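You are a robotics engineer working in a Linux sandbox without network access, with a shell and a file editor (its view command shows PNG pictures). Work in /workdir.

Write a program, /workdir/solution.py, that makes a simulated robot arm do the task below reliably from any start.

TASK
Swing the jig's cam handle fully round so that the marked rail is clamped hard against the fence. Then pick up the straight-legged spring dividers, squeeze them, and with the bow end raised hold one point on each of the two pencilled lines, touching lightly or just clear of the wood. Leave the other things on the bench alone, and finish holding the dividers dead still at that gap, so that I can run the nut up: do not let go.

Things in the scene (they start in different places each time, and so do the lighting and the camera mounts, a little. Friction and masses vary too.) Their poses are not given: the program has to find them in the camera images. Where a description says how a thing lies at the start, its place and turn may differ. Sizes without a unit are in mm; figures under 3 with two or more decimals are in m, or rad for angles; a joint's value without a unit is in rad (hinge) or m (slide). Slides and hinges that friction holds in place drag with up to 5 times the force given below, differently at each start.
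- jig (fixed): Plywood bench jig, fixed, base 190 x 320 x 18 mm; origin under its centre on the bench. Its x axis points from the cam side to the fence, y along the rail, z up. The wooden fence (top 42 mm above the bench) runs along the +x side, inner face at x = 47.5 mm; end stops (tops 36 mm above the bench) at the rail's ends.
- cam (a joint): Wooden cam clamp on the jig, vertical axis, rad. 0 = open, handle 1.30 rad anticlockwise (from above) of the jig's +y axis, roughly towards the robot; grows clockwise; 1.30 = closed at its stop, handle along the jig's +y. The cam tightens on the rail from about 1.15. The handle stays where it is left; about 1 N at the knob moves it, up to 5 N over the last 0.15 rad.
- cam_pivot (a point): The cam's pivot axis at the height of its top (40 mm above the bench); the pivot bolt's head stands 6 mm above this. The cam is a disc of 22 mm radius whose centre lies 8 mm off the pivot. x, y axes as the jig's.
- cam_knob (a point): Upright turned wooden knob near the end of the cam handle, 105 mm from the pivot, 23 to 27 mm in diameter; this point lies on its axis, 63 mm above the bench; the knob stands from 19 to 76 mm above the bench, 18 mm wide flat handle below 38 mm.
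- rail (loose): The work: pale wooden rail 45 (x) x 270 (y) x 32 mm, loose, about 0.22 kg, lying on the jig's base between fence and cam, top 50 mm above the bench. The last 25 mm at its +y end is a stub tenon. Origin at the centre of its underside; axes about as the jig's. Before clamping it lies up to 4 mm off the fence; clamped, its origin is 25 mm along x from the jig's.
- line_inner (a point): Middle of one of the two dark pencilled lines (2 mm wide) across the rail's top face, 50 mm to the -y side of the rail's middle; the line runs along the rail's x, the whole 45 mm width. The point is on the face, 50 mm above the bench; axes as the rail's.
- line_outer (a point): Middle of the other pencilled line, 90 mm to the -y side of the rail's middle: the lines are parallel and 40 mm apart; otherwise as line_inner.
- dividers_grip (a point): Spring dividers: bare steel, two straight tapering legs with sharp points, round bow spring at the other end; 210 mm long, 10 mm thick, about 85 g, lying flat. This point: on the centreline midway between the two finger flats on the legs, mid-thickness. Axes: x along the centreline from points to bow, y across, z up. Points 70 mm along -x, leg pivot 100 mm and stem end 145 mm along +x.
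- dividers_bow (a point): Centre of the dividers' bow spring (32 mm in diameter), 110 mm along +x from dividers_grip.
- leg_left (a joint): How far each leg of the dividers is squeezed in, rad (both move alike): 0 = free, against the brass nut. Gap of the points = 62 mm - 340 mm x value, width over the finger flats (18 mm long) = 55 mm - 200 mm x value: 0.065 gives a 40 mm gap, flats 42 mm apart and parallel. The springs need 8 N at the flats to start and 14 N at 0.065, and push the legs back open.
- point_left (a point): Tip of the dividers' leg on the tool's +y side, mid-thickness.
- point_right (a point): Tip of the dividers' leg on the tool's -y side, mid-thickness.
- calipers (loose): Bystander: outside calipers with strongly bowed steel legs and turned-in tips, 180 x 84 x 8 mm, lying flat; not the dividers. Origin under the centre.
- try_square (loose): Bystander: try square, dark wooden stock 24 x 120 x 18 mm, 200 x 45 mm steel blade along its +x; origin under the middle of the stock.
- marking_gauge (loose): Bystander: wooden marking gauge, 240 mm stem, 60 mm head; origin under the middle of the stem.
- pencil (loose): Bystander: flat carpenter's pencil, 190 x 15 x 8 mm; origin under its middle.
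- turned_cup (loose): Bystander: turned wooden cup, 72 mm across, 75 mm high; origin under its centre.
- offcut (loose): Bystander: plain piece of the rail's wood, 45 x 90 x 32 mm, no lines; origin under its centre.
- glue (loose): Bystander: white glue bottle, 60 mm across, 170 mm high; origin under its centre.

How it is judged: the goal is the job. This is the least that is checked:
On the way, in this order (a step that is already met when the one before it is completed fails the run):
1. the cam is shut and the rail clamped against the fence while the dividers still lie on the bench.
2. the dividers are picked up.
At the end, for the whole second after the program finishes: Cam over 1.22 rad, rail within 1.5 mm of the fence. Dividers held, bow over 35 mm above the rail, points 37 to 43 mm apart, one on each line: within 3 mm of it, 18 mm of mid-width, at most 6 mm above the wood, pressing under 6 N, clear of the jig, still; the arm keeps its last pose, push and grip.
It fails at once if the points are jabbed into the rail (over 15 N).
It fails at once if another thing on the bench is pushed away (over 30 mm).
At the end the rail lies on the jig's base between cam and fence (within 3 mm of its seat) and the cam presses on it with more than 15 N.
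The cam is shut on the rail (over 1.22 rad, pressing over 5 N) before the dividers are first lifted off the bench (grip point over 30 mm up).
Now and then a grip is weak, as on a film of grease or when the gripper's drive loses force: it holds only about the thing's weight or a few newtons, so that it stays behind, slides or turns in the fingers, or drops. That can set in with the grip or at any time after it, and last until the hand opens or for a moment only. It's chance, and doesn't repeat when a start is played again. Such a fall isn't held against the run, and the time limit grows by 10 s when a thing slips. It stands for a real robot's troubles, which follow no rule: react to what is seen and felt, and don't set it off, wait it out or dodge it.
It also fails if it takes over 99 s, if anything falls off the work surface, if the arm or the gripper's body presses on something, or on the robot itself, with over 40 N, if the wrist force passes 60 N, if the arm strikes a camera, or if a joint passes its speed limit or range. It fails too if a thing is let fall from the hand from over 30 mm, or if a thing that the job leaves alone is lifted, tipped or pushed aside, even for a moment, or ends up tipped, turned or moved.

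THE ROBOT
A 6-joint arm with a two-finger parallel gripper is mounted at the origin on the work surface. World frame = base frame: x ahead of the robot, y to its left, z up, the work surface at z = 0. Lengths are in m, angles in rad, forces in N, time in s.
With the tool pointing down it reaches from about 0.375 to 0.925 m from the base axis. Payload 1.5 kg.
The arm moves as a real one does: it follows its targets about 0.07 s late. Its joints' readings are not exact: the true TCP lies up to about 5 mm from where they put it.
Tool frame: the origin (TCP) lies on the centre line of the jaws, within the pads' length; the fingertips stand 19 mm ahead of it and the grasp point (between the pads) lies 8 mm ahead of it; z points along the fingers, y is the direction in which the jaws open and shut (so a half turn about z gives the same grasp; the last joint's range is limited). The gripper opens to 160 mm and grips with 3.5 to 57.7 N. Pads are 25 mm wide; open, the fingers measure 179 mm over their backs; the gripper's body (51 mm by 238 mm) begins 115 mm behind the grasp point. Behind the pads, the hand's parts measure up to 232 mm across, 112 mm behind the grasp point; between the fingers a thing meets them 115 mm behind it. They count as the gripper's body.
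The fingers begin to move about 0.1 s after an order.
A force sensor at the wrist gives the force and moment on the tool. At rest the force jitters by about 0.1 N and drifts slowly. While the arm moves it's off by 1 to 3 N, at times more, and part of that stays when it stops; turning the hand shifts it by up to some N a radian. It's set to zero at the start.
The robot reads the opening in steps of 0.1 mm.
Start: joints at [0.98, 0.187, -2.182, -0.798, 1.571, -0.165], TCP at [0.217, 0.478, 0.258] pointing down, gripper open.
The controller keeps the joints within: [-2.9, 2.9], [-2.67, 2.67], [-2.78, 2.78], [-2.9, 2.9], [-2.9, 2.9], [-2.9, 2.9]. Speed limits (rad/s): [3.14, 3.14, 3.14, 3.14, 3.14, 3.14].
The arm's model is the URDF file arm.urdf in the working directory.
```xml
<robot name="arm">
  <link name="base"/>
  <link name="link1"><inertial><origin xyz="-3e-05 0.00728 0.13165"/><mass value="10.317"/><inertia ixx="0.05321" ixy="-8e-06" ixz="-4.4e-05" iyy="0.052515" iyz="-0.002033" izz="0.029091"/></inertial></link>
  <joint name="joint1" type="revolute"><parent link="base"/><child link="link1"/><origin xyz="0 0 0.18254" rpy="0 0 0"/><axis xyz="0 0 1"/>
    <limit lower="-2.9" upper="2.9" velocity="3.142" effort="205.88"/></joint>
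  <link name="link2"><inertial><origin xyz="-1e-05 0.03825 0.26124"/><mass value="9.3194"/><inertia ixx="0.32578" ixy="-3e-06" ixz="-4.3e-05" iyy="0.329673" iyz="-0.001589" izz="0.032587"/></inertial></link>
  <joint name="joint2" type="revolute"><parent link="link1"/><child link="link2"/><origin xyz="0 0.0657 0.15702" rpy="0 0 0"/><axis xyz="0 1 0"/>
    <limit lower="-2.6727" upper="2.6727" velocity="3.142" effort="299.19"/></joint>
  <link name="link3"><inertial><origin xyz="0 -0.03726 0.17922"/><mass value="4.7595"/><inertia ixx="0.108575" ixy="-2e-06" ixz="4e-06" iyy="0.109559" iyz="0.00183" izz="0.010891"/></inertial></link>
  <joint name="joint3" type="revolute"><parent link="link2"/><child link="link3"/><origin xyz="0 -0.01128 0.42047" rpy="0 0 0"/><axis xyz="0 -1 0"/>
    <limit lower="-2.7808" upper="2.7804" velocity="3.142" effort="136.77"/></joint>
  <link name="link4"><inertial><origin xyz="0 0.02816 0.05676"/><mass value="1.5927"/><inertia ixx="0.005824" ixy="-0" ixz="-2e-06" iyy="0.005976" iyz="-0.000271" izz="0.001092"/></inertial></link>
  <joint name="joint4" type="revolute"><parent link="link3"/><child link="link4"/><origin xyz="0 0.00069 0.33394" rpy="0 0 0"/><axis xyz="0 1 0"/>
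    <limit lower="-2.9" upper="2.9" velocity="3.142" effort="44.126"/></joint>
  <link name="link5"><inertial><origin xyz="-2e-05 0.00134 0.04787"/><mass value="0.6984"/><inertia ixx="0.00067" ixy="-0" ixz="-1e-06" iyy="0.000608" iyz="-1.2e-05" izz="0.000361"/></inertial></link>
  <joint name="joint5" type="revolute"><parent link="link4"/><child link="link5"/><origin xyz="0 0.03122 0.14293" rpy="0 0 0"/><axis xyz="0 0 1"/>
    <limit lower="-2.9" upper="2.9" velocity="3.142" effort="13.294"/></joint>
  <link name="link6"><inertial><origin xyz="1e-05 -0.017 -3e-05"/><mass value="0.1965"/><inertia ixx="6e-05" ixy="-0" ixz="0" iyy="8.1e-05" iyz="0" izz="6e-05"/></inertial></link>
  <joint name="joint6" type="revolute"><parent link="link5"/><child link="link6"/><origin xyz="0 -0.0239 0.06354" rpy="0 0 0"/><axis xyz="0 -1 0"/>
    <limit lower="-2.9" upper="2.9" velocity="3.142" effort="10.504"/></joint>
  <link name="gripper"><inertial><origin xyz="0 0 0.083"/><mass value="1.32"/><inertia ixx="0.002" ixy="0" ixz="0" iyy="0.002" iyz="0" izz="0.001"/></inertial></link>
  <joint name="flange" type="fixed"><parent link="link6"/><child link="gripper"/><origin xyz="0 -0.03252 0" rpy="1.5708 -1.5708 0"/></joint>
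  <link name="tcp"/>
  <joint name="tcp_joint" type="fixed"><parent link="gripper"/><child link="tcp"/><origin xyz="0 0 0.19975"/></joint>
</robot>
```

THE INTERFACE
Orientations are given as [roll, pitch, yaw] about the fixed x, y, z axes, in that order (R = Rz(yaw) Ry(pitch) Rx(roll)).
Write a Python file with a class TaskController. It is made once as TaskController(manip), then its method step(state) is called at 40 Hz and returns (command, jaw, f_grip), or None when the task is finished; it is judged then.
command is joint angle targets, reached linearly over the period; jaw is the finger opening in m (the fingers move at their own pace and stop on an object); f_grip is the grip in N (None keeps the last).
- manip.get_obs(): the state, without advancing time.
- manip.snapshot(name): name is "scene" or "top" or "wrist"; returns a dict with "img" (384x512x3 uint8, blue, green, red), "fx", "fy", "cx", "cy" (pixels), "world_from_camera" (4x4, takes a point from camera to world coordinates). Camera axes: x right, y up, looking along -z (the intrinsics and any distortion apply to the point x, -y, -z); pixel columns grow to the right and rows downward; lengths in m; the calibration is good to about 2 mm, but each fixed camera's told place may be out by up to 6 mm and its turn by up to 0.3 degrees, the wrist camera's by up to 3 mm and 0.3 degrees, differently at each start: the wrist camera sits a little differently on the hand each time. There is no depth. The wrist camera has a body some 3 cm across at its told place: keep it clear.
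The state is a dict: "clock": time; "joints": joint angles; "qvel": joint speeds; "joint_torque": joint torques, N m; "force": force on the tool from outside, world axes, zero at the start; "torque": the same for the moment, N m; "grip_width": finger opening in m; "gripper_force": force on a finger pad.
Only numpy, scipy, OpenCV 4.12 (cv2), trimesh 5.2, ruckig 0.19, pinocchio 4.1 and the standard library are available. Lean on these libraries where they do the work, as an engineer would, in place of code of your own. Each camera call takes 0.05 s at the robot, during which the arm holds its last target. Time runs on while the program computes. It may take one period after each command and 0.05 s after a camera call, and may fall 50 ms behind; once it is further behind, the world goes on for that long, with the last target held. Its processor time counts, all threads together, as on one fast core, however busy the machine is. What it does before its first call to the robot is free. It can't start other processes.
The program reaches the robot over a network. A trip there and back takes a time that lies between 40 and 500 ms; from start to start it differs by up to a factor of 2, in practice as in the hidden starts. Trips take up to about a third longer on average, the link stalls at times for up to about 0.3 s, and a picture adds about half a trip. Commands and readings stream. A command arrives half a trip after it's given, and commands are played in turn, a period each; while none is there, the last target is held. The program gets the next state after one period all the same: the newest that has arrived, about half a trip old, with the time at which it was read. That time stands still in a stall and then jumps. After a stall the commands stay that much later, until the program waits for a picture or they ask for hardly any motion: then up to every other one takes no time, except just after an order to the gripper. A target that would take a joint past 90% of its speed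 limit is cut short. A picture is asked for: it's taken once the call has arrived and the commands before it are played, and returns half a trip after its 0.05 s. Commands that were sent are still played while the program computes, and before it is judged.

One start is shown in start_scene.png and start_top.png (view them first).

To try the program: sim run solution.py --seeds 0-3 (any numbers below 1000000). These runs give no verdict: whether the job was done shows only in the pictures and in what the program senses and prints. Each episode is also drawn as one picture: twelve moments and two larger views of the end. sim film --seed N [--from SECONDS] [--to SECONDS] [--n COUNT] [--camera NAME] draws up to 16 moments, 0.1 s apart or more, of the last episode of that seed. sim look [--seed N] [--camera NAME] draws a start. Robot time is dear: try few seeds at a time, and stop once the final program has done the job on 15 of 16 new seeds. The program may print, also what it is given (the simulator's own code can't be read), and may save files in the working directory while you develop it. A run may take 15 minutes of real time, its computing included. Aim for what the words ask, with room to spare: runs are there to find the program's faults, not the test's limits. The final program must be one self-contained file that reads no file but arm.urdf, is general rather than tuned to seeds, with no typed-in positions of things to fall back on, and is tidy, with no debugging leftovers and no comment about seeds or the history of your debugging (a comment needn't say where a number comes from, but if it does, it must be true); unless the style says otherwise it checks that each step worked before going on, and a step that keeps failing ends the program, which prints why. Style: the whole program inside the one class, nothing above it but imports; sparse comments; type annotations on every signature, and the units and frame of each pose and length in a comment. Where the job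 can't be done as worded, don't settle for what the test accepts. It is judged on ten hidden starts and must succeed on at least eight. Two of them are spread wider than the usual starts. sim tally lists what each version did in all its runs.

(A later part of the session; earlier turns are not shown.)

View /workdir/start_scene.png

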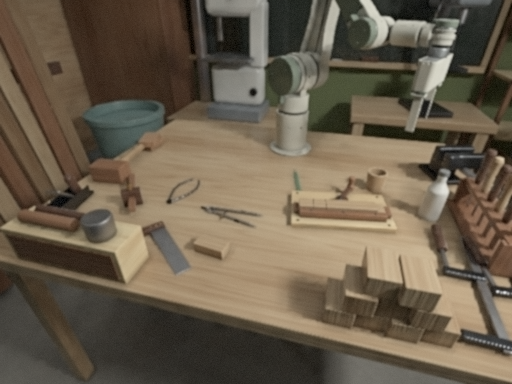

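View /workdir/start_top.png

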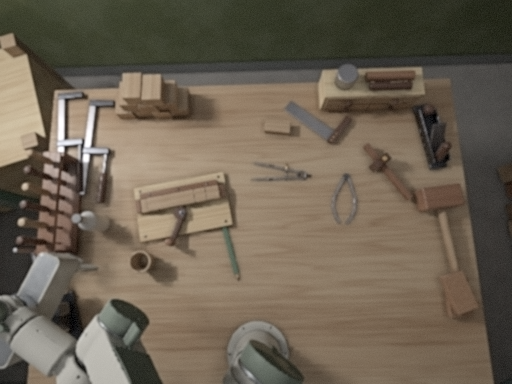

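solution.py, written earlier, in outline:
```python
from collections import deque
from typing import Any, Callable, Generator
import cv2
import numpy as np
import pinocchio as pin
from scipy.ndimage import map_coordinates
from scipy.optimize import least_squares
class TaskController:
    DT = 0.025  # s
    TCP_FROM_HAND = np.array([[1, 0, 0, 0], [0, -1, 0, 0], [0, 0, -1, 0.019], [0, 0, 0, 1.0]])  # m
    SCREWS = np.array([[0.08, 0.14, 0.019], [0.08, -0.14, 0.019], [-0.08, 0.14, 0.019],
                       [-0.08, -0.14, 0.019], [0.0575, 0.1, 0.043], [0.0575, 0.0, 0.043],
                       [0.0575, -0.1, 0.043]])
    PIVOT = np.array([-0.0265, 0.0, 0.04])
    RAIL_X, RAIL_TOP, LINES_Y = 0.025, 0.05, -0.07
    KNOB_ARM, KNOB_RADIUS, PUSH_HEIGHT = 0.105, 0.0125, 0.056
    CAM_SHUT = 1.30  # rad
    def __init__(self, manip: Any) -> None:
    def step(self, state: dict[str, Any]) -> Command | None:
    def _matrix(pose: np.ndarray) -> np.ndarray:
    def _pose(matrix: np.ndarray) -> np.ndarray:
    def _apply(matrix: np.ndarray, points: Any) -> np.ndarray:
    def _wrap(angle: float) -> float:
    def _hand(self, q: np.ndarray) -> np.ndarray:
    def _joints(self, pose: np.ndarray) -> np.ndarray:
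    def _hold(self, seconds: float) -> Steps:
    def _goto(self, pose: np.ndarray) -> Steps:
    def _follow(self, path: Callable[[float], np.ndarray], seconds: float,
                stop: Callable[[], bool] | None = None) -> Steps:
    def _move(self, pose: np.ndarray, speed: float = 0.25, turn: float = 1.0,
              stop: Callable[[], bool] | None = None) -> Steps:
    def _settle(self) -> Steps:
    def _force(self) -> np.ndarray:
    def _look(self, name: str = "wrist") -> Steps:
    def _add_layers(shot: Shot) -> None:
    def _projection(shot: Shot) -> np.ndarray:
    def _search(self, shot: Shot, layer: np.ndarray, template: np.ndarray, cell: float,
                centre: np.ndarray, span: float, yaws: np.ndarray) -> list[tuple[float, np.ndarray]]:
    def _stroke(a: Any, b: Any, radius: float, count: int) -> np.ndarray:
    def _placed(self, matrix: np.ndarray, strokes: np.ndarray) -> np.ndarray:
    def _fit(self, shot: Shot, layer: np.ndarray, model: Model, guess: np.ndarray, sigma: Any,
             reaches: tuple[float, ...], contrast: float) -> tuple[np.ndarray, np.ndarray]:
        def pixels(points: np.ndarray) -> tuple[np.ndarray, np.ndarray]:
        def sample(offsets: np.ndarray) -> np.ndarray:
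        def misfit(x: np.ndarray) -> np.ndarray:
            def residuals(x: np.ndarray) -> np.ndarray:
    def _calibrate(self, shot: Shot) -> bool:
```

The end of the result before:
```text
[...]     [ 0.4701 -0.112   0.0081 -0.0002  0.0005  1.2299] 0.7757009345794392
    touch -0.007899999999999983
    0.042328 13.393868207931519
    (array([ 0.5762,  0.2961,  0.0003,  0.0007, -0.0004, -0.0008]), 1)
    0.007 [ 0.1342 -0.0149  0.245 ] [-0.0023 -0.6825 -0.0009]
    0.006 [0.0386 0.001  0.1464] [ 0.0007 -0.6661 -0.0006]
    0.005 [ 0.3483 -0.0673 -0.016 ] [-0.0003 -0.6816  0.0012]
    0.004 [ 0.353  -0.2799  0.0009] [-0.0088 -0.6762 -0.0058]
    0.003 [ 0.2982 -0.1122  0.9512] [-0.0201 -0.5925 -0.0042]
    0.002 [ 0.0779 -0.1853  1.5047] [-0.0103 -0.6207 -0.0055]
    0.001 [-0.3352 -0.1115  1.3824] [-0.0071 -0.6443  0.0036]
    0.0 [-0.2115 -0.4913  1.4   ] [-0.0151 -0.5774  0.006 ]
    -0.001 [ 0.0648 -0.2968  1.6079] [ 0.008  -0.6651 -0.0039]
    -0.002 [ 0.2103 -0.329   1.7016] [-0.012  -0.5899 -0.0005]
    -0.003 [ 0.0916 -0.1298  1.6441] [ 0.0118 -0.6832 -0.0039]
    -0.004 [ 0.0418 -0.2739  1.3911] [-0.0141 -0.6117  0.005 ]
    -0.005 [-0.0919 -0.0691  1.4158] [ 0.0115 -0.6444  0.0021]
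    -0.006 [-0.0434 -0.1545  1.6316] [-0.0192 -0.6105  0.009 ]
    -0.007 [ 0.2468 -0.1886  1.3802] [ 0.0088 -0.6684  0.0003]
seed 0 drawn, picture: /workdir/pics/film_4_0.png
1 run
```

```bash
cd /workdir; cat > an4.py <<'E'
import pickle,glob,cv2,numpy as np,sys
np.set_printoptions(precision=3,suppress=True,linewidth=170)
from solution import TaskController as TC
c=TC(None)
d=pickle.load(open(sorted(glob.glob('data/exp_*'))[-1],'rb'))
for tag,k in (('swing',8),('creep',8),('pressed',4),('touch',10),('close',2),('lift',6),('carry',10),('tips',9)):
    print(tag)
    for l in [l for l in d['log'] if l['tag']==tag][::k][:45]:
        print('%.2f'%l['clock'],(l['target'][:3]*1e3).round(1),(c._hand(l['joints'])[:3,3]*1e3).round(1),l['force'].round(1),l['torque'].round(2),'%.1f %.1f'%(l['grip_width']*1e3,l['gripper_force']))
S=d['shots']; print([s['tag'] for s in S])
I=[s['img'] for s in S[1:15]]+[S[-2]['img'],S[-1]['img']]
cv2.imwrite('m.png',np.vstack([np.hstack(I[i:i+4]) for i in range(0,16,4)]))
E
python an4.py
```

View /workdir/m.png

```text
swing
5.28 [451.1 331.2  57.8] [450.6 330.9  67.7] [ 0.5 -1.3 -0.6] [-0.01 -0.02 -0.  ] 50.0 0.0
5.48 [451.4 332.   57.8] [450.1 330.6  56. ] [ 0.2 -0.8 -0.7] [-0.02 -0.   -0.  ] 50.0 0.0
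5.68 [452.7 335.6  57.8] [451.3 331.3  57.9] [ 0.6 -0.3  0.4] [-0.01 -0.01 -0.01] 50.0 0.0
5.88 [456.  343.1  57.8] [452.8 333.3  58.6] [ 0.5 -1.3  0.6] [-0.03 -0.01 -0.01] 50.0 0.0
6.08 [462.2 354.   57.8] [455.  339.7  58.4] [ 0.3 -0.1 -0.5] [-0.03  0.    0.01] 50.0 0.0
6.27 [472.  366.9  57.8] [459.3 347.3  58. ] [-3.  -4.5  3.2] [-0.83  0.56 -0.04] 50.0 1.8
6.48 [485.1 379.4  57.9] [468.3 360.8  58.1] [-2.8 -4.3  3.4] [-0.81  0.53 -0.01] 50.0 1.8
6.68 [500.5 389.6  57.9] [480.2 373.7  57.9] [-0.3 -4.   4. ] [-0.79  0.52  0.  ] 50.0 1.8
6.88 [515.8 396.4  57.9] [494.7 384.9  57.6] [-1.1 -3.8  4.6] [-0.74  0.58  0.01] 50.0 1.8
7.08 [528.9 400.1  57.9] [509.  392.9  57.2] [-1.7 -4.2  2.9] [-0.84  0.49  0.03] 50.0 1.7
7.28 [538.1 401.7  57.9] [523.1 398.3  56.8] [-2.1 -3.9  2. ] [-0.74  0.6   0.02] 50.0 1.7
7.47 [542.9 402.1  57.9] [533.2 400.7  56.7] [-2.7 -2.9  2.6] [-0.63  0.67  0.02] 50.0 1.7
7.68 [544.3 402.2  57.9] [539.9 401.7  56.7] [-3.4 -3.3  1.9] [-0.58  0.7   0.01] 50.0 1.6
creep
7.78 [544.3 402.2  57.9] [541.8 401.9  56.7] [-2.6 -2.5  0.3] [-0.5   0.7   0.01] 50.0 1.6
7.98 [544.9 402.3  57.9] [543.  402.   56.8] [-3.1 -2.7 -1.5] [-0.38  0.68 -0.  ] 50.0 1.6
8.18 [545.6 402.3  57.9] [543.5 402.1  56.9] [-3.2 -2.3 -3.2] [-0.31  0.68 -0.  ] 50.0 1.7
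8.38 [546.2 402.3  57.9] [544.9 402.5  57.6] [-3.6 -2.2 -3.1] [-0.25  0.69 -0.  ] 50.0 1.7
8.57 [546.8 402.4  57.9] [545.6 402.5  57.7] [-3.4 -1.9 -3.7] [-0.18  0.71 -0.01] 50.0 1.7
8.77 [547.5 402.4  57.9] [546.3 402.6  57.8] [-3.2 -1.5 -3.8] [-0.11  0.74 -0.03] 50.0 1.7
8.97 [548.1 402.4  57.9] [547.1 402.6  57.9] [-3.6 -1.7 -3.3] [-0.06  0.76 -0.04] 50.0 1.7
9.18 [548.7 402.4  57.9] [547.8 402.6  57.9] [-3.8 -1.1 -3.4] [ 0.    0.77 -0.04] 50.0 1.7
9.38 [549.4 402.4  57.9] [548.4 402.6  57.9] [-3.5 -0.7 -3.4] [ 0.07  0.78 -0.04] 50.0 1.8
9.57 [550.  402.5  57.9] [549.  402.6  57.9] [-3.7 -0.7 -3.6] [ 0.12  0.8  -0.05] 50.0 1.8
9.78 [550.6 402.5  57.9] [549.6 402.6  57.9] [-3.9 -0.6 -3.5] [ 0.17  0.81 -0.06] 50.0 1.8
9.98 [551.3 402.5  57.9] [550.2 402.7  57.9] [-4.2 -0.3 -3.4] [ 0.22  0.82 -0.07] 50.0 1.8
10.18 [551.9 402.5  57.9] [550.8 402.7  57.9] [-3.9  0.2 -3.2] [ 0.27  0.86 -0.07] 50.0 1.9
10.38 [552.5 402.4  57.9] [551.5 402.6  57.9] [-4.3  0.2 -3.2] [ 0.31  0.9  -0.07] 50.0 1.9
10.58 [553.2 402.4  57.9] [552.1 402.6  57.9] [-4.4  0.4 -2.9] [ 0.35  0.94 -0.07] 50.0 2.0
10.78 [553.8 402.4  57.9] [552.7 402.6  57.9] [-4.8  0.5 -2.6] [ 0.39  0.99 -0.08] 50.0 2.1
10.98 [554.5 402.4  57.9] [553.4 402.6  57.9] [-4.5  0.8 -2.9] [ 0.42  1.03 -0.09] 50.0 2.2
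11.18 [555.1 402.4  57.9] [554.  402.6  57.9] [-5.1  0.8 -3.1] [ 0.43  1.07 -0.09] 50.0 2.3
11.38 [555.7 402.4  57.9] [554.6 402.6  57.9] [-5.4  0.6 -2.7] [ 0.42  1.11 -0.08] 50.0 2.3
11.58 [556.4 402.3  57.9] [555.2 402.6  57.9] [-5.1  0.8 -2.6] [ 0.42  1.13 -0.09] 50.0 2.4
11.78 [557.  402.3  57.9] [555.8 402.5  57.9] [-5.1  0.5 -2.1] [ 0.4   1.16 -0.09] 50.0 2.5
11.97 [557.6 402.3  57.9] [556.4 402.5  57.9] [-5.   0.4 -2.3] [ 0.38  1.2  -0.08] 50.0 2.6
12.18 [558.3 402.2  57.9] [557.1 402.5  57.9] [-5.2  0.6 -2. ] [ 0.37  1.22 -0.09] 50.0 2.6
12.38 [558.9 402.2  57.9] [557.7 402.4  57.9] [-5.9  0.9 -1.7] [ 0.36  1.26 -0.08] 50.0 2.6
12.58 [559.5 402.1  57.9] [558.3 402.4  57.9] [-5.6  0.8 -1.6] [ 0.34  1.3  -0.07] 50.0 2.7
12.78 [560.1 402.1  57.9] [558.9 402.4  57.9] [-5.7  0.7 -1.4] [ 0.34  1.28 -0.08] 50.0 2.8
12.97 [560.8 402.   57.9] [559.5 402.3  57.9] [-5.4  0.1 -1.2] [ 0.32  1.31 -0.08] 50.0 2.8
13.17 [561.4 401.9  57.9] [560.1 402.3  57.9] [-6.1  0.4 -1. ] [ 0.3   1.4  -0.08] 50.0 3.0
13.38 [562.  401.9  57.9] [560.7 402.2  57.9] [-6.1  0.2 -1.4] [ 0.3   1.39 -0.07] 50.0 2.9
13.58 [562.7 401.8  57.9] [561.3 402.2  57.9] [-6.4  0.3 -1.1] [ 0.28  1.44 -0.07] 50.0 3.1
13.78 [563.3 401.7  57.9] [561.9 402.1  57.9] [-6.2  0.2 -1. ] [ 0.28  1.44 -0.07] 50.0 3.1
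13.97 [563.9 401.7  57.9] [562.5 402.   57.8] [-7.2  0.2  0.1] [ 0.27  1.51 -0.06] 50.0 3.1
14.18 [564.6 401.6  57.9] [563.2 402.   57.9] [-6.7  0.2 -0.3] [ 0.26  1.54 -0.06] 50.0 3.2
14.38 [565.2 401.5  57.9] [563.7 401.9  57.8] [-6.9 -0.1 -0.4] [ 0.25  1.56 -0.06] 50.0 3.2
14.58 [565.8 401.4  57.9] [564.4 401.8  57.9] [-6.4  0.1 -1. ] [ 0.25  1.5  -0.06] 50.0 3.2
14.78 [566.5 401.3  57.9] [565.  401.7  57.9] [-6.6  0.2 -0.5] [ 0.26  1.52 -0.06] 50.0 3.2
14.98 [567.1 401.2  57.9] [565.4 401.6  57.8] [-8.7 -0.8  1.6] [ 0.02  2.06 -0.04] 50.0 4.2
15.18 [567.7 401.1  57.9] [565.4 401.5  57.7] [-11.5  -2.2   4.7] [-0.3   2.79 -0.01] 50.2 5.6
15.38 [568.3 401.   57.9] [565.5 401.4  57.6] [-14.4  -3.9   7.7] [-0.66  3.59  0.02] 50.2 7.0
15.58 [569.  400.9  57.9] [565.6 401.3  57.5] [-17.2  -5.4  10.6] [-1.    4.35  0.06] 50.2 8.5
15.78 [569.6 400.8  57.9] [565.7 401.2  57.4] [-19.6  -6.2  13.7] [-1.33  5.11  0.1 ] 50.2 9.9
pressed
15.96 [570.  400.7  57.9] [565.7 401.1  57.3] [-22.5  -7.4  16.4] [-1.63  5.79  0.14] 50.3 11.1
16.04 [570.  400.7  57.9] [565.8 401.1  57.3] [-23.6  -8.3  17.8] [-1.78  6.11  0.15] 50.3 11.7
16.15 [570.  400.7  57.9] [565.8 401.   57.2] [-24.4  -8.4  17.9] [-1.84  6.28  0.15] 50.3 12.0
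16.26 [570.  400.7  57.9] [566.1 400.9  57.2] [-24.3  -8.5  18.3] [-1.85  6.29  0.15] 50.9 12.0
16.36 [570.  400.7  57.9] [566.1 400.9  57.2] [-24.5  -8.5  18.5] [-1.89  6.31  0.16] 50.9 12.0
16.40 [570.  400.7  57.9] [566.1 400.9  57.2] [-24.7  -8.6  18.4] [-1.88  6.31  0.16] 50.9 12.0
16.54 [570.  400.7  57.9] [566.1 400.9  57.2] [-24.6  -8.6  18.4] [-1.87  6.3   0.16] 50.9 12.0
16.65 [570.  400.7  57.9] [566.1 400.9  57.2] [-24.6  -8.5  18.4] [-1.87  6.31  0.16] 50.9 12.0
touch
24.52 [ 470.1 -112.    10.1] [ 470.4 -112.    10.5] [-0.6 -1.3  0.2] [-0.04  0.01 -0.02] 70.0 0.0
24.77 [ 470.1 -112.     9.6] [ 470.3 -112.1   10.5] [-0.7 -1.   0. ] [-0.03  0.01 -0.02] 70.0 0.0
25.02 [ 470.1 -112.     9.1] [ 470.1 -112.1    9.9] [-0.4 -1.2 -0.1] [-0.04  0.01 -0.  ] 70.0 0.0
25.26 [ 470.1 -112.     8.6] [ 470.1 -112.     9.1] [-0.3 -1.2 -0.2] [-0.04  0.01 -0.01] 70.0 0.0
25.51 [ 470.1 -112.     8.1] [ 470.1 -112.     8.6] [-0.2 -1.2  0. ] [-0.03  0.   -0.01] 70.0 0.0
25.77 [ 470.1 -112.     7.6] [ 470.1 -112.     8.1] [-0.3 -1.1  0.4] [-0.04 -0.   -0.  ] 70.0 0.0
26.02 [ 470.1 -112.     7.1] [ 470.1 -112.     7.6] [-0.4 -1.1  0.4] [-0.04  0.   -0.01] 70.0 0.0
26.27 [ 470.1 -112.     6.6] [ 470.1 -112.     7.1] [-0.4 -1.2  0.1] [-0.04  0.   -0.01] 70.0 0.0
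26.52 [ 470.1 -112.     6.1] [ 470.1 -112.     6.6] [-0.5 -1.1  0.1] [-0.04  0.01 -0.02] 70.0 0.0
26.77 [ 470.1 -112.     5.6] [ 470.1 -112.     6.1] [-0.4 -1.5 -0.2] [-0.05  0.   -0.01] 70.0 0.0
26.92 [ 470.1 -112.     5.1] [ 470.1 -112.     5.8] [-0.4 -1.4 -0.1] [-0.05  0.01 -0.02] 70.0 0.0
27.27 [ 470.1 -112.     4.6] [ 470.  -112.     5.4] [-0.2 -1.1 -0.1] [-0.04  0.01 -0.01] 70.0 0.0
27.52 [ 470.1 -112.     4.1] [ 470.1 -112.     5. ] [-0.1 -0.9  0.1] [-0.04 -0.01 -0.01] 70.0 0.0
27.77 [ 470.1 -112.     3.6] [ 470.1 -112.     4.5] [-0.3 -1.   0. ] [-0.04  0.01 -0.01] 70.0 0.0
28.00 [ 470.1 -112.     3.1] [ 470.1 -112.     4. ] [-0.5 -1.1  0.1] [-0.03  0.01 -0.01] 70.0 0.0
28.27 [ 470.1 -112.     2.6] [ 470.1 -112.     3.5] [-0.6 -1.  -0.2] [-0.04  0.01 -0.01] 70.0 0.0
28.42 [ 470.1 -112.     2.1] [ 470.1 -112.     3.2] [-0.6 -1.   0.3] [-0.04  0.01 -0.01] 70.0 0.0
28.77 [ 470.1 -112.     1.6] [ 470.1 -112.     2.5] [-0.2 -1.   0. ] [-0.03 -0.01 -0.01] 70.0 0.0
29.02 [ 470.1 -112.     1.1] [ 470.1 -112.     2.1] [-0.1 -0.9  0.3] [-0.03 -0.   -0.01] 70.0 0.0
29.27 [ 470.1 -112.     0.6] [ 470.1 -112.     1.6] [-0.2 -1.2  0.1] [-0.04  0.   -0.01] 70.0 0.0
29.52 [ 470.1 -112.     0.2] [ 470.1 -112.1    1.5] [-3.9  0.3  6.5] [ 0.21  0.62 -0.  ] 70.0 3.3
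29.77 [ 470.1 -112.     0.2] [ 470.2 -112.1    1.4] [-7.1  1.5 12. ] [0.46 1.25 0.  ] 69.9 6.1
close
30.63 [ 470.1 -112.     3.2] [ 470.2 -112.1    3. ] [-0.3 -1.2 -0.1] [-0.02 -0.01 -0.01] 70.0 0.0
30.69 [ 470.1 -112.     3.2] [ 470.1 -112.1    2.9] [-0.2 -1.2  0. ] [-0.04 -0.   -0.01] 70.0 0.0
30.73 [ 470.1 -112.     3.2] [ 470.1 -112.1    3. ] [-0.3 -1.1  0.1] [-0.04 -0.   -0.01] 70.0 0.0
30.78 [ 470.1 -112.     3.2] [ 470.1 -112.     3. ] [-0.1 -0.8  0.2] [-0.03 -0.   -0.01] 70.0 0.0
30.83 [ 470.1 -112.     3.2] [ 470.1 -112.1    3.1] [ 0.  -1.   0.2] [-0.04 -0.   -0.02] 70.0 0.0
30.89 [ 470.1 -112.     3.2] [ 470.1 -112.1    3.1] [-0.2 -1.1  0.3] [-0.04 -0.   -0.01] 70.0 0.0
30.94 [ 470.1 -112.     3.2] [ 470.1 -112.     3.1] [-0.2 -1.2  0.3] [-0.04 -0.01 -0.01] 67.6 0.0
30.98 [ 470.1 -112.     3.2] [ 470.1 -112.1    3.1] [-0.1 -1.2  0.2] [-0.04 -0.01 -0.01] 61.7 0.0
31.03 [ 470.1 -112.     3.2] [ 470.1 -112.1    3.2] [-0.4 -1.4  0.2] [-0.08  0.02 -0.02] 52.8 8.8
31.07 [ 470.1 -112.     3.2] [ 470.1 -112.1    3.2] [-0.4 -1.3  0.5] [-0.04  0.05 -0.02] 46.8 11.2
31.14 [ 470.1 -112.     3.2] [ 470.1 -112.1    3.2] [-0.3 -1.1  0.6] [-0.05  0.06 -0.02] 43.4 12.7
31.19 [ 470.1 -112.     3.2] [ 470.1 -112.1    3.2] [-0.3 -1.3  0.5] [-0.05  0.06 -0.02] 42.6 13.2
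31.24 [ 470.1 -112.     3.2] [ 470.1 -112.1    3.2] [-0.3 -1.1  0.4] [-0.06  0.05 -0.02] 42.5 13.3
31.29 [ 470.1 -112.     3.2] [ 470.1 -112.1    3.2] [-0.3 -1.2  0.4] [-0.05  0.06 -0.01] 42.3 13.4
31.33 [ 470.1 -112.     3.2] [ 470.1 -112.1    3.2] [-0.3 -1.1  0.6] [-0.05  0.05 -0.02] 42.3 13.4
31.39 [ 470.1 -112.     3.2] [ 470.1 -112.1    3.2] [-0.4 -1.2  0.6] [-0.05  0.05 -0.01] 42.3 13.4
31.43 [ 470.1 -112.     3.2] [ 470.1 -112.1    3.2] [-0.3 -1.3  0.5] [-0.05  0.05 -0.02] 42.3 13.4
31.48 [ 470.1 -112.     3.2] [ 470.1 -112.1    3.2] [-0.2 -1.2  0.5] [-0.05  0.05 -0.01] 42.3 13.4
31.54 [ 470.1 -112.     3.2] [ 470.1 -112.1    3.2] [-0.3 -1.2  0.6] [-0.06  0.05 -0.01] 42.3 13.4
31.59 [ 470.1 -112.     3.2] [ 470.1 -112.1    3.2] [-0.3 -1.1  0.5] [-0.05  0.05 -0.01] 42.3 13.4
31.64 [ 470.1 -112.     3.2] [ 470.1 -112.1    3.2] [-0.4 -1.2  0.4] [-0.05  0.05 -0.02] 42.3 13.4
31.69 [ 470.1 -112.     3.2] [ 470.1 -112.1    3.2] [-0.3 -1.1  0.5] [-0.05  0.06 -0.01] 42.3 13.4
31.74 [ 470.1 -112.     3.2] [ 470.1 -112.1    3.2] [-0.3 -1.2  0.5] [-0.04  0.05 -0.01] 42.3 13.4
31.78 [ 470.1 -112.     3.2] [ 470.1 -112.1    3.2] [-0.3 -1.2  0.5] [-0.05  0.05 -0.01] 42.3 13.4
31.84 [ 470.1 -112.     3.2] [ 470.1 -112.1    3.2] [-0.4 -1.2  0.5] [-0.05  0.05 -0.01] 42.3 13.4
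31.88 [ 470.1 -112.     3.2] [ 470.1 -112.1    3.2] [-0.3 -1.2  0.5] [-0.05  0.05 -0.01] 42.3 13.4
31.93 [ 470.1 -112.     3.2] [ 470.1 -112.1    3.2] [-0.3 -1.2  0.5] [-0.05  0.05 -0.01] 42.3 13.4
31.98 [ 470.1 -112.     3.2] [ 470.1 -112.1    3.2] [-0.2 -1.2  0.6] [-0.05  0.04 -0.01] 42.3 13.4
32.04 [ 470.1 -112.     3.2] [ 470.1 -112.1    3.2] [-0.2 -1.1  0.4] [-0.05  0.05 -0.02] 42.3 13.4
lift
32.38 [ 470.1 -112.     3.2] [ 470.1 -112.1    3.2] [-0.3 -1.2  0.3] [-0.06  0.05 -0.02] 42.3 13.4
32.53 [ 470.1 -112.     7.7] [ 470.1 -112.1    3.2] [-0.2 -1.3  0.4] [-0.05  0.05 -0.01] 42.3 13.4
32.68 [ 470.1 -112.    20.5] [ 469.9 -112.     3.2] [ 0.1 -1.1 -0.5] [-0.05 -0.05 -0.02] 42.3 13.3
32.83 [ 470.1 -112.    31.2] [ 469.1 -111.6    8.8] [-0.1 -1.2 -1.6] [-0.06 -0.02 -0.02] 42.3 13.3
32.98 [ 470.1 -112.    33.2] [ 470.  -112.    22.8] [ 0.1 -1.  -0.5] [-0.07  0.   -0.02] 42.3 13.3
33.12 [ 470.1 -112.    33.2] [ 471.1 -112.5   34. ] [-0.1 -0.5 -0.2] [-0.06  0.01 -0.01] 42.3 13.3
33.60 [ 470.1 -112.    35.5] [ 469.5 -111.8   32.8] [ 0.  -1.1 -1. ] [-0.07 -0.   -0.01] 42.3 13.3
33.73 [ 470.1 -112.    57.3] [ 469.5 -111.8   32.7] [-0.2 -0.8 -1. ] [-0.06  0.01 -0.01] 42.3 13.3
33.89 [ 470.1 -112.    93.4] [ 468.1 -111.4   34.5] [-0.2 -2.  -2.4] [-0.09  0.03 -0.01] 42.3 13.3
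34.03 [ 470.1 -112.   118.9] [ 467.5 -111.2   56.5] [-0.3 -1.9 -1. ] [-0.08  0.02 -0.01] 42.3 13.3
carry
34.20 [ 470.1 -112.   123.2] [ 468.8 -111.5   99.8] [-0.2 -1.6 -1. ] [-0.05  0.02 -0.  ] 42.3 13.3
34.45 [ 470.6 -109.1  123.2] [ 470.2 -112.2  125.3] [-0.3 -1.1 -0.5] [-0.07 -0.01 -0.02] 42.3 13.3
34.70 [473.5 -94.7 123.2] [ 469.3 -110.   121.8] [-0.5 -1.6 -0.6] [-0.11  0.02 -0.02] 42.3 13.3
34.95 [479.4 -64.7 123.4] [472.9 -96.5 122.6] [-0.4 -1.9 -0.7] [-0.13  0.02 -0.01] 42.3 13.3
35.20 [488.2 -20.1 123.5] [478.1 -67.6 122.5] [-0.5 -0.9 -0.5] [-0.19  0.03 -0.01] 42.3 13.3
35.45 [499.   34.3 123.7] [486.2 -24.2 122.5] [-1.  -2.8 -0.6] [-0.26 -0.04 -0.  ] 42.3 13.3
35.70 [510.3  91.7 124. ] [496.7  29.4 123. ] [-0.6 -1.5 -1.7] [-0.33 -0.12  0.  ] 42.3 13.3
35.93 [520.8 144.6 124.2] [507.4  82.9 123.4] [-0.5 -0.6 -0.2] [-0.33 -0.29 -0.  ] 42.3 13.3
36.20 [529.1 186.5 124.3] [518.7 140.7 123.1] [-1.  -1.1 -1.6] [-0.24 -0.48 -0.01] 42.3 13.3
36.45 [534.4 213.4 124.4] [527.  184.  122.6] [ 0.  -0.9 -1.8] [-0.13 -0.61 -0.01] 42.3 13.3
36.70 [536.7 225.  124.5] [532.2 212.4 122.1] [ 0.1  0.1 -1.2] [-0.01 -0.66 -0.02] 42.3 13.3
36.95 [537.  226.6 124.5] [535.6 224.8 123.2] [ 0.8  0.5 -1. ] [ 0.02 -0.69 -0.02] 42.3 13.3
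tips
39.52 [537.1 226.7  81.5] [537.1 226.7  81.4] [ 0.2 -0.  -1.2] [ 0.   -0.67 -0.  ] 42.3 13.3
39.76 [537.1 226.7  81.5] [537.1 226.7  81.5] [ 0.2 -0.2 -1. ] [ 0.   -0.68  0.  ] 42.3 13.3
40.30 [537.1 226.7  81.4] [537.  226.7  81.5] [ 0.2  0.  -1.1] [ 0.   -0.68 -0.  ] 42.3 13.3
40.52 [537.1 226.7  80.5] [537.  226.7  81.5] [ 0.4 -0.  -1.1] [-0.01 -0.67 -0.  ] 42.3 13.3
41.05 [537.1 226.7  80.2] [537.3 226.8  80.8] [ 0.1 -0.1 -1.1] [ 0.   -0.67  0.  ] 42.3 13.3
41.28 [537.1 226.7  79.5] [537.4 226.8  80.6] [ 0.3 -0.2 -1.2] [-0.01 -0.67 -0.  ] 42.3 13.3
41.82 [537.1 226.7  79. ] [537.  226.7  79.4] [ 0.2 -0.2 -1.3] [-0.01 -0.68 -0.  ] 42.3 13.3
42.02 [537.1 226.7  78.5] [537.  226.7  79.3] [ 0.3 -0.3 -1.3] [-0.01 -0.68  0.  ] 42.3 13.3
42.58 [537.1 226.7  77.8] [537.  226.7  78.5] [ 0.4 -0.5 -1.1] [-0.01 -0.68  0.  ] 42.3 13.3
42.81 [537.1 226.7  77.5] [537.2 226.7  78.3] [ 0.7 -0.1 -0.9] [-0.01 -0.66 -0.  ] 42.3 13.3
43.35 [537.1 226.7  76.6] [537.2 226.7  77.5] [ 0.4 -0.2  0.2] [-0.01 -0.64 -0.01] 42.3 13.3
43.58 [537.1 226.7  76.5] [537.2 226.8  77.3] [ 0.1 -0.3  0.5] [-0.03 -0.54  0.  ] 42.3 13.3
44.11 [537.1 226.7  75.5] [536.9 226.7  76.4] [ 0.1 -0.4  0.2] [-0.02 -0.58  0.  ] 42.3 13.3
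44.33 [537.1 226.7  75.5] [537.3 226.8  76. ] [-0.5 -0.3  0.3] [-0.01 -0.53 -0.  ] 42.3 13.3
44.88 [537.1 226.7  74.5] [537.1 226.7  75.4] [ 0.4 -0.2  0. ] [-0.   -0.68  0.01] 42.3 13.3
45.11 [537.1 226.7  74.5] [537.  226.7  74.8] [ 0.  -0.5 -0.2] [-0.   -0.63 -0.  ] 42.3 13.2
45.66 [537.1 226.7  73.5] [536.9 226.7  74.4] [ 0.  -0.5  0.1] [-0.02 -0.57  0.01] 42.3 13.3
46.21 [537.1 226.7  73.5] [537.2 226.8  73.4] [ 0.5 -0.2  0.2] [ 0.01 -0.67 -0.  ] 42.3 13.2
46.43 [537.1 226.7  72.5] [537.1 226.7  73.4] [ 0.5 -0.1  0. ] [ 0.02 -0.68 -0.  ] 42.3 13.2
46.97 [537.1 226.7  72.4] [536.9 226.6  72.4] [ 0.2 -0.2  0.1] [-0.01 -0.59  0.  ] 42.3 13.2
47.19 [537.1 226.7  71.5] [536.9 226.6  72.4] [ 0.1 -0.1  0.1] [-0.01 -0.57 -0.01] 42.3 13.2
47.74 [537.1 226.7  71.2] [537.1 226.7  71.4] [ 0.4 -0.3  0.2] [ 0.02 -0.68  0.  ] 42.3 13.2
47.96 [537.1 226.7  70.5] [537.1 226.7  71.4] [ 0.6 -0.3  0.2] [-0.   -0.68  0.  ] 42.3 13.2
48.51 [537.1 226.7  70. ] [536.9 226.6  70.4] [-0.1 -0.6  0.2] [-0.02 -0.61  0.  ] 42.3 13.2
48.72 [537.1 226.7  69.5] [537.  226.6  70.4] [-0.3 -0.7  0.3] [-0.   -0.54  0.  ] 42.3 13.2
49.28 [537.1 226.7  68.8] [537.1 226.6  69.4] [ 0.4 -0.   0.3] [ 0.01 -0.68  0.  ] 42.3 13.2
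49.51 [537.1 226.7  68.5] [537.2 226.6  69.4] [-0.1 -0.4  0.7] [-0.01 -0.54  0.  ] 42.3 13.2
50.04 [537.1 226.7  67.6] [537.  226.5  68.4] [ 0.4 -0.4  0.2] [-0.02 -0.62 -0.  ] 42.3 13.2
50.27 [537.1 226.7  67.5] [537.2 226.6  68.2] [ 0.3 -0.3  0.5] [-0.02 -0.56 -0.01] 42.3 13.2
['', 'jig', 'knob', 'pressed', 'jig2', 'div', 'div2', 'pre', 'close', 'lift', 'carry', 'hover', 'hover', 'tips', 'tips', 'tips', 'tips', 'tips', 'tips', 'tips', 'tips', 'tips', 'tips', 'tips', 'tips', 'tips', 'tips', 'tips', 'end']
```

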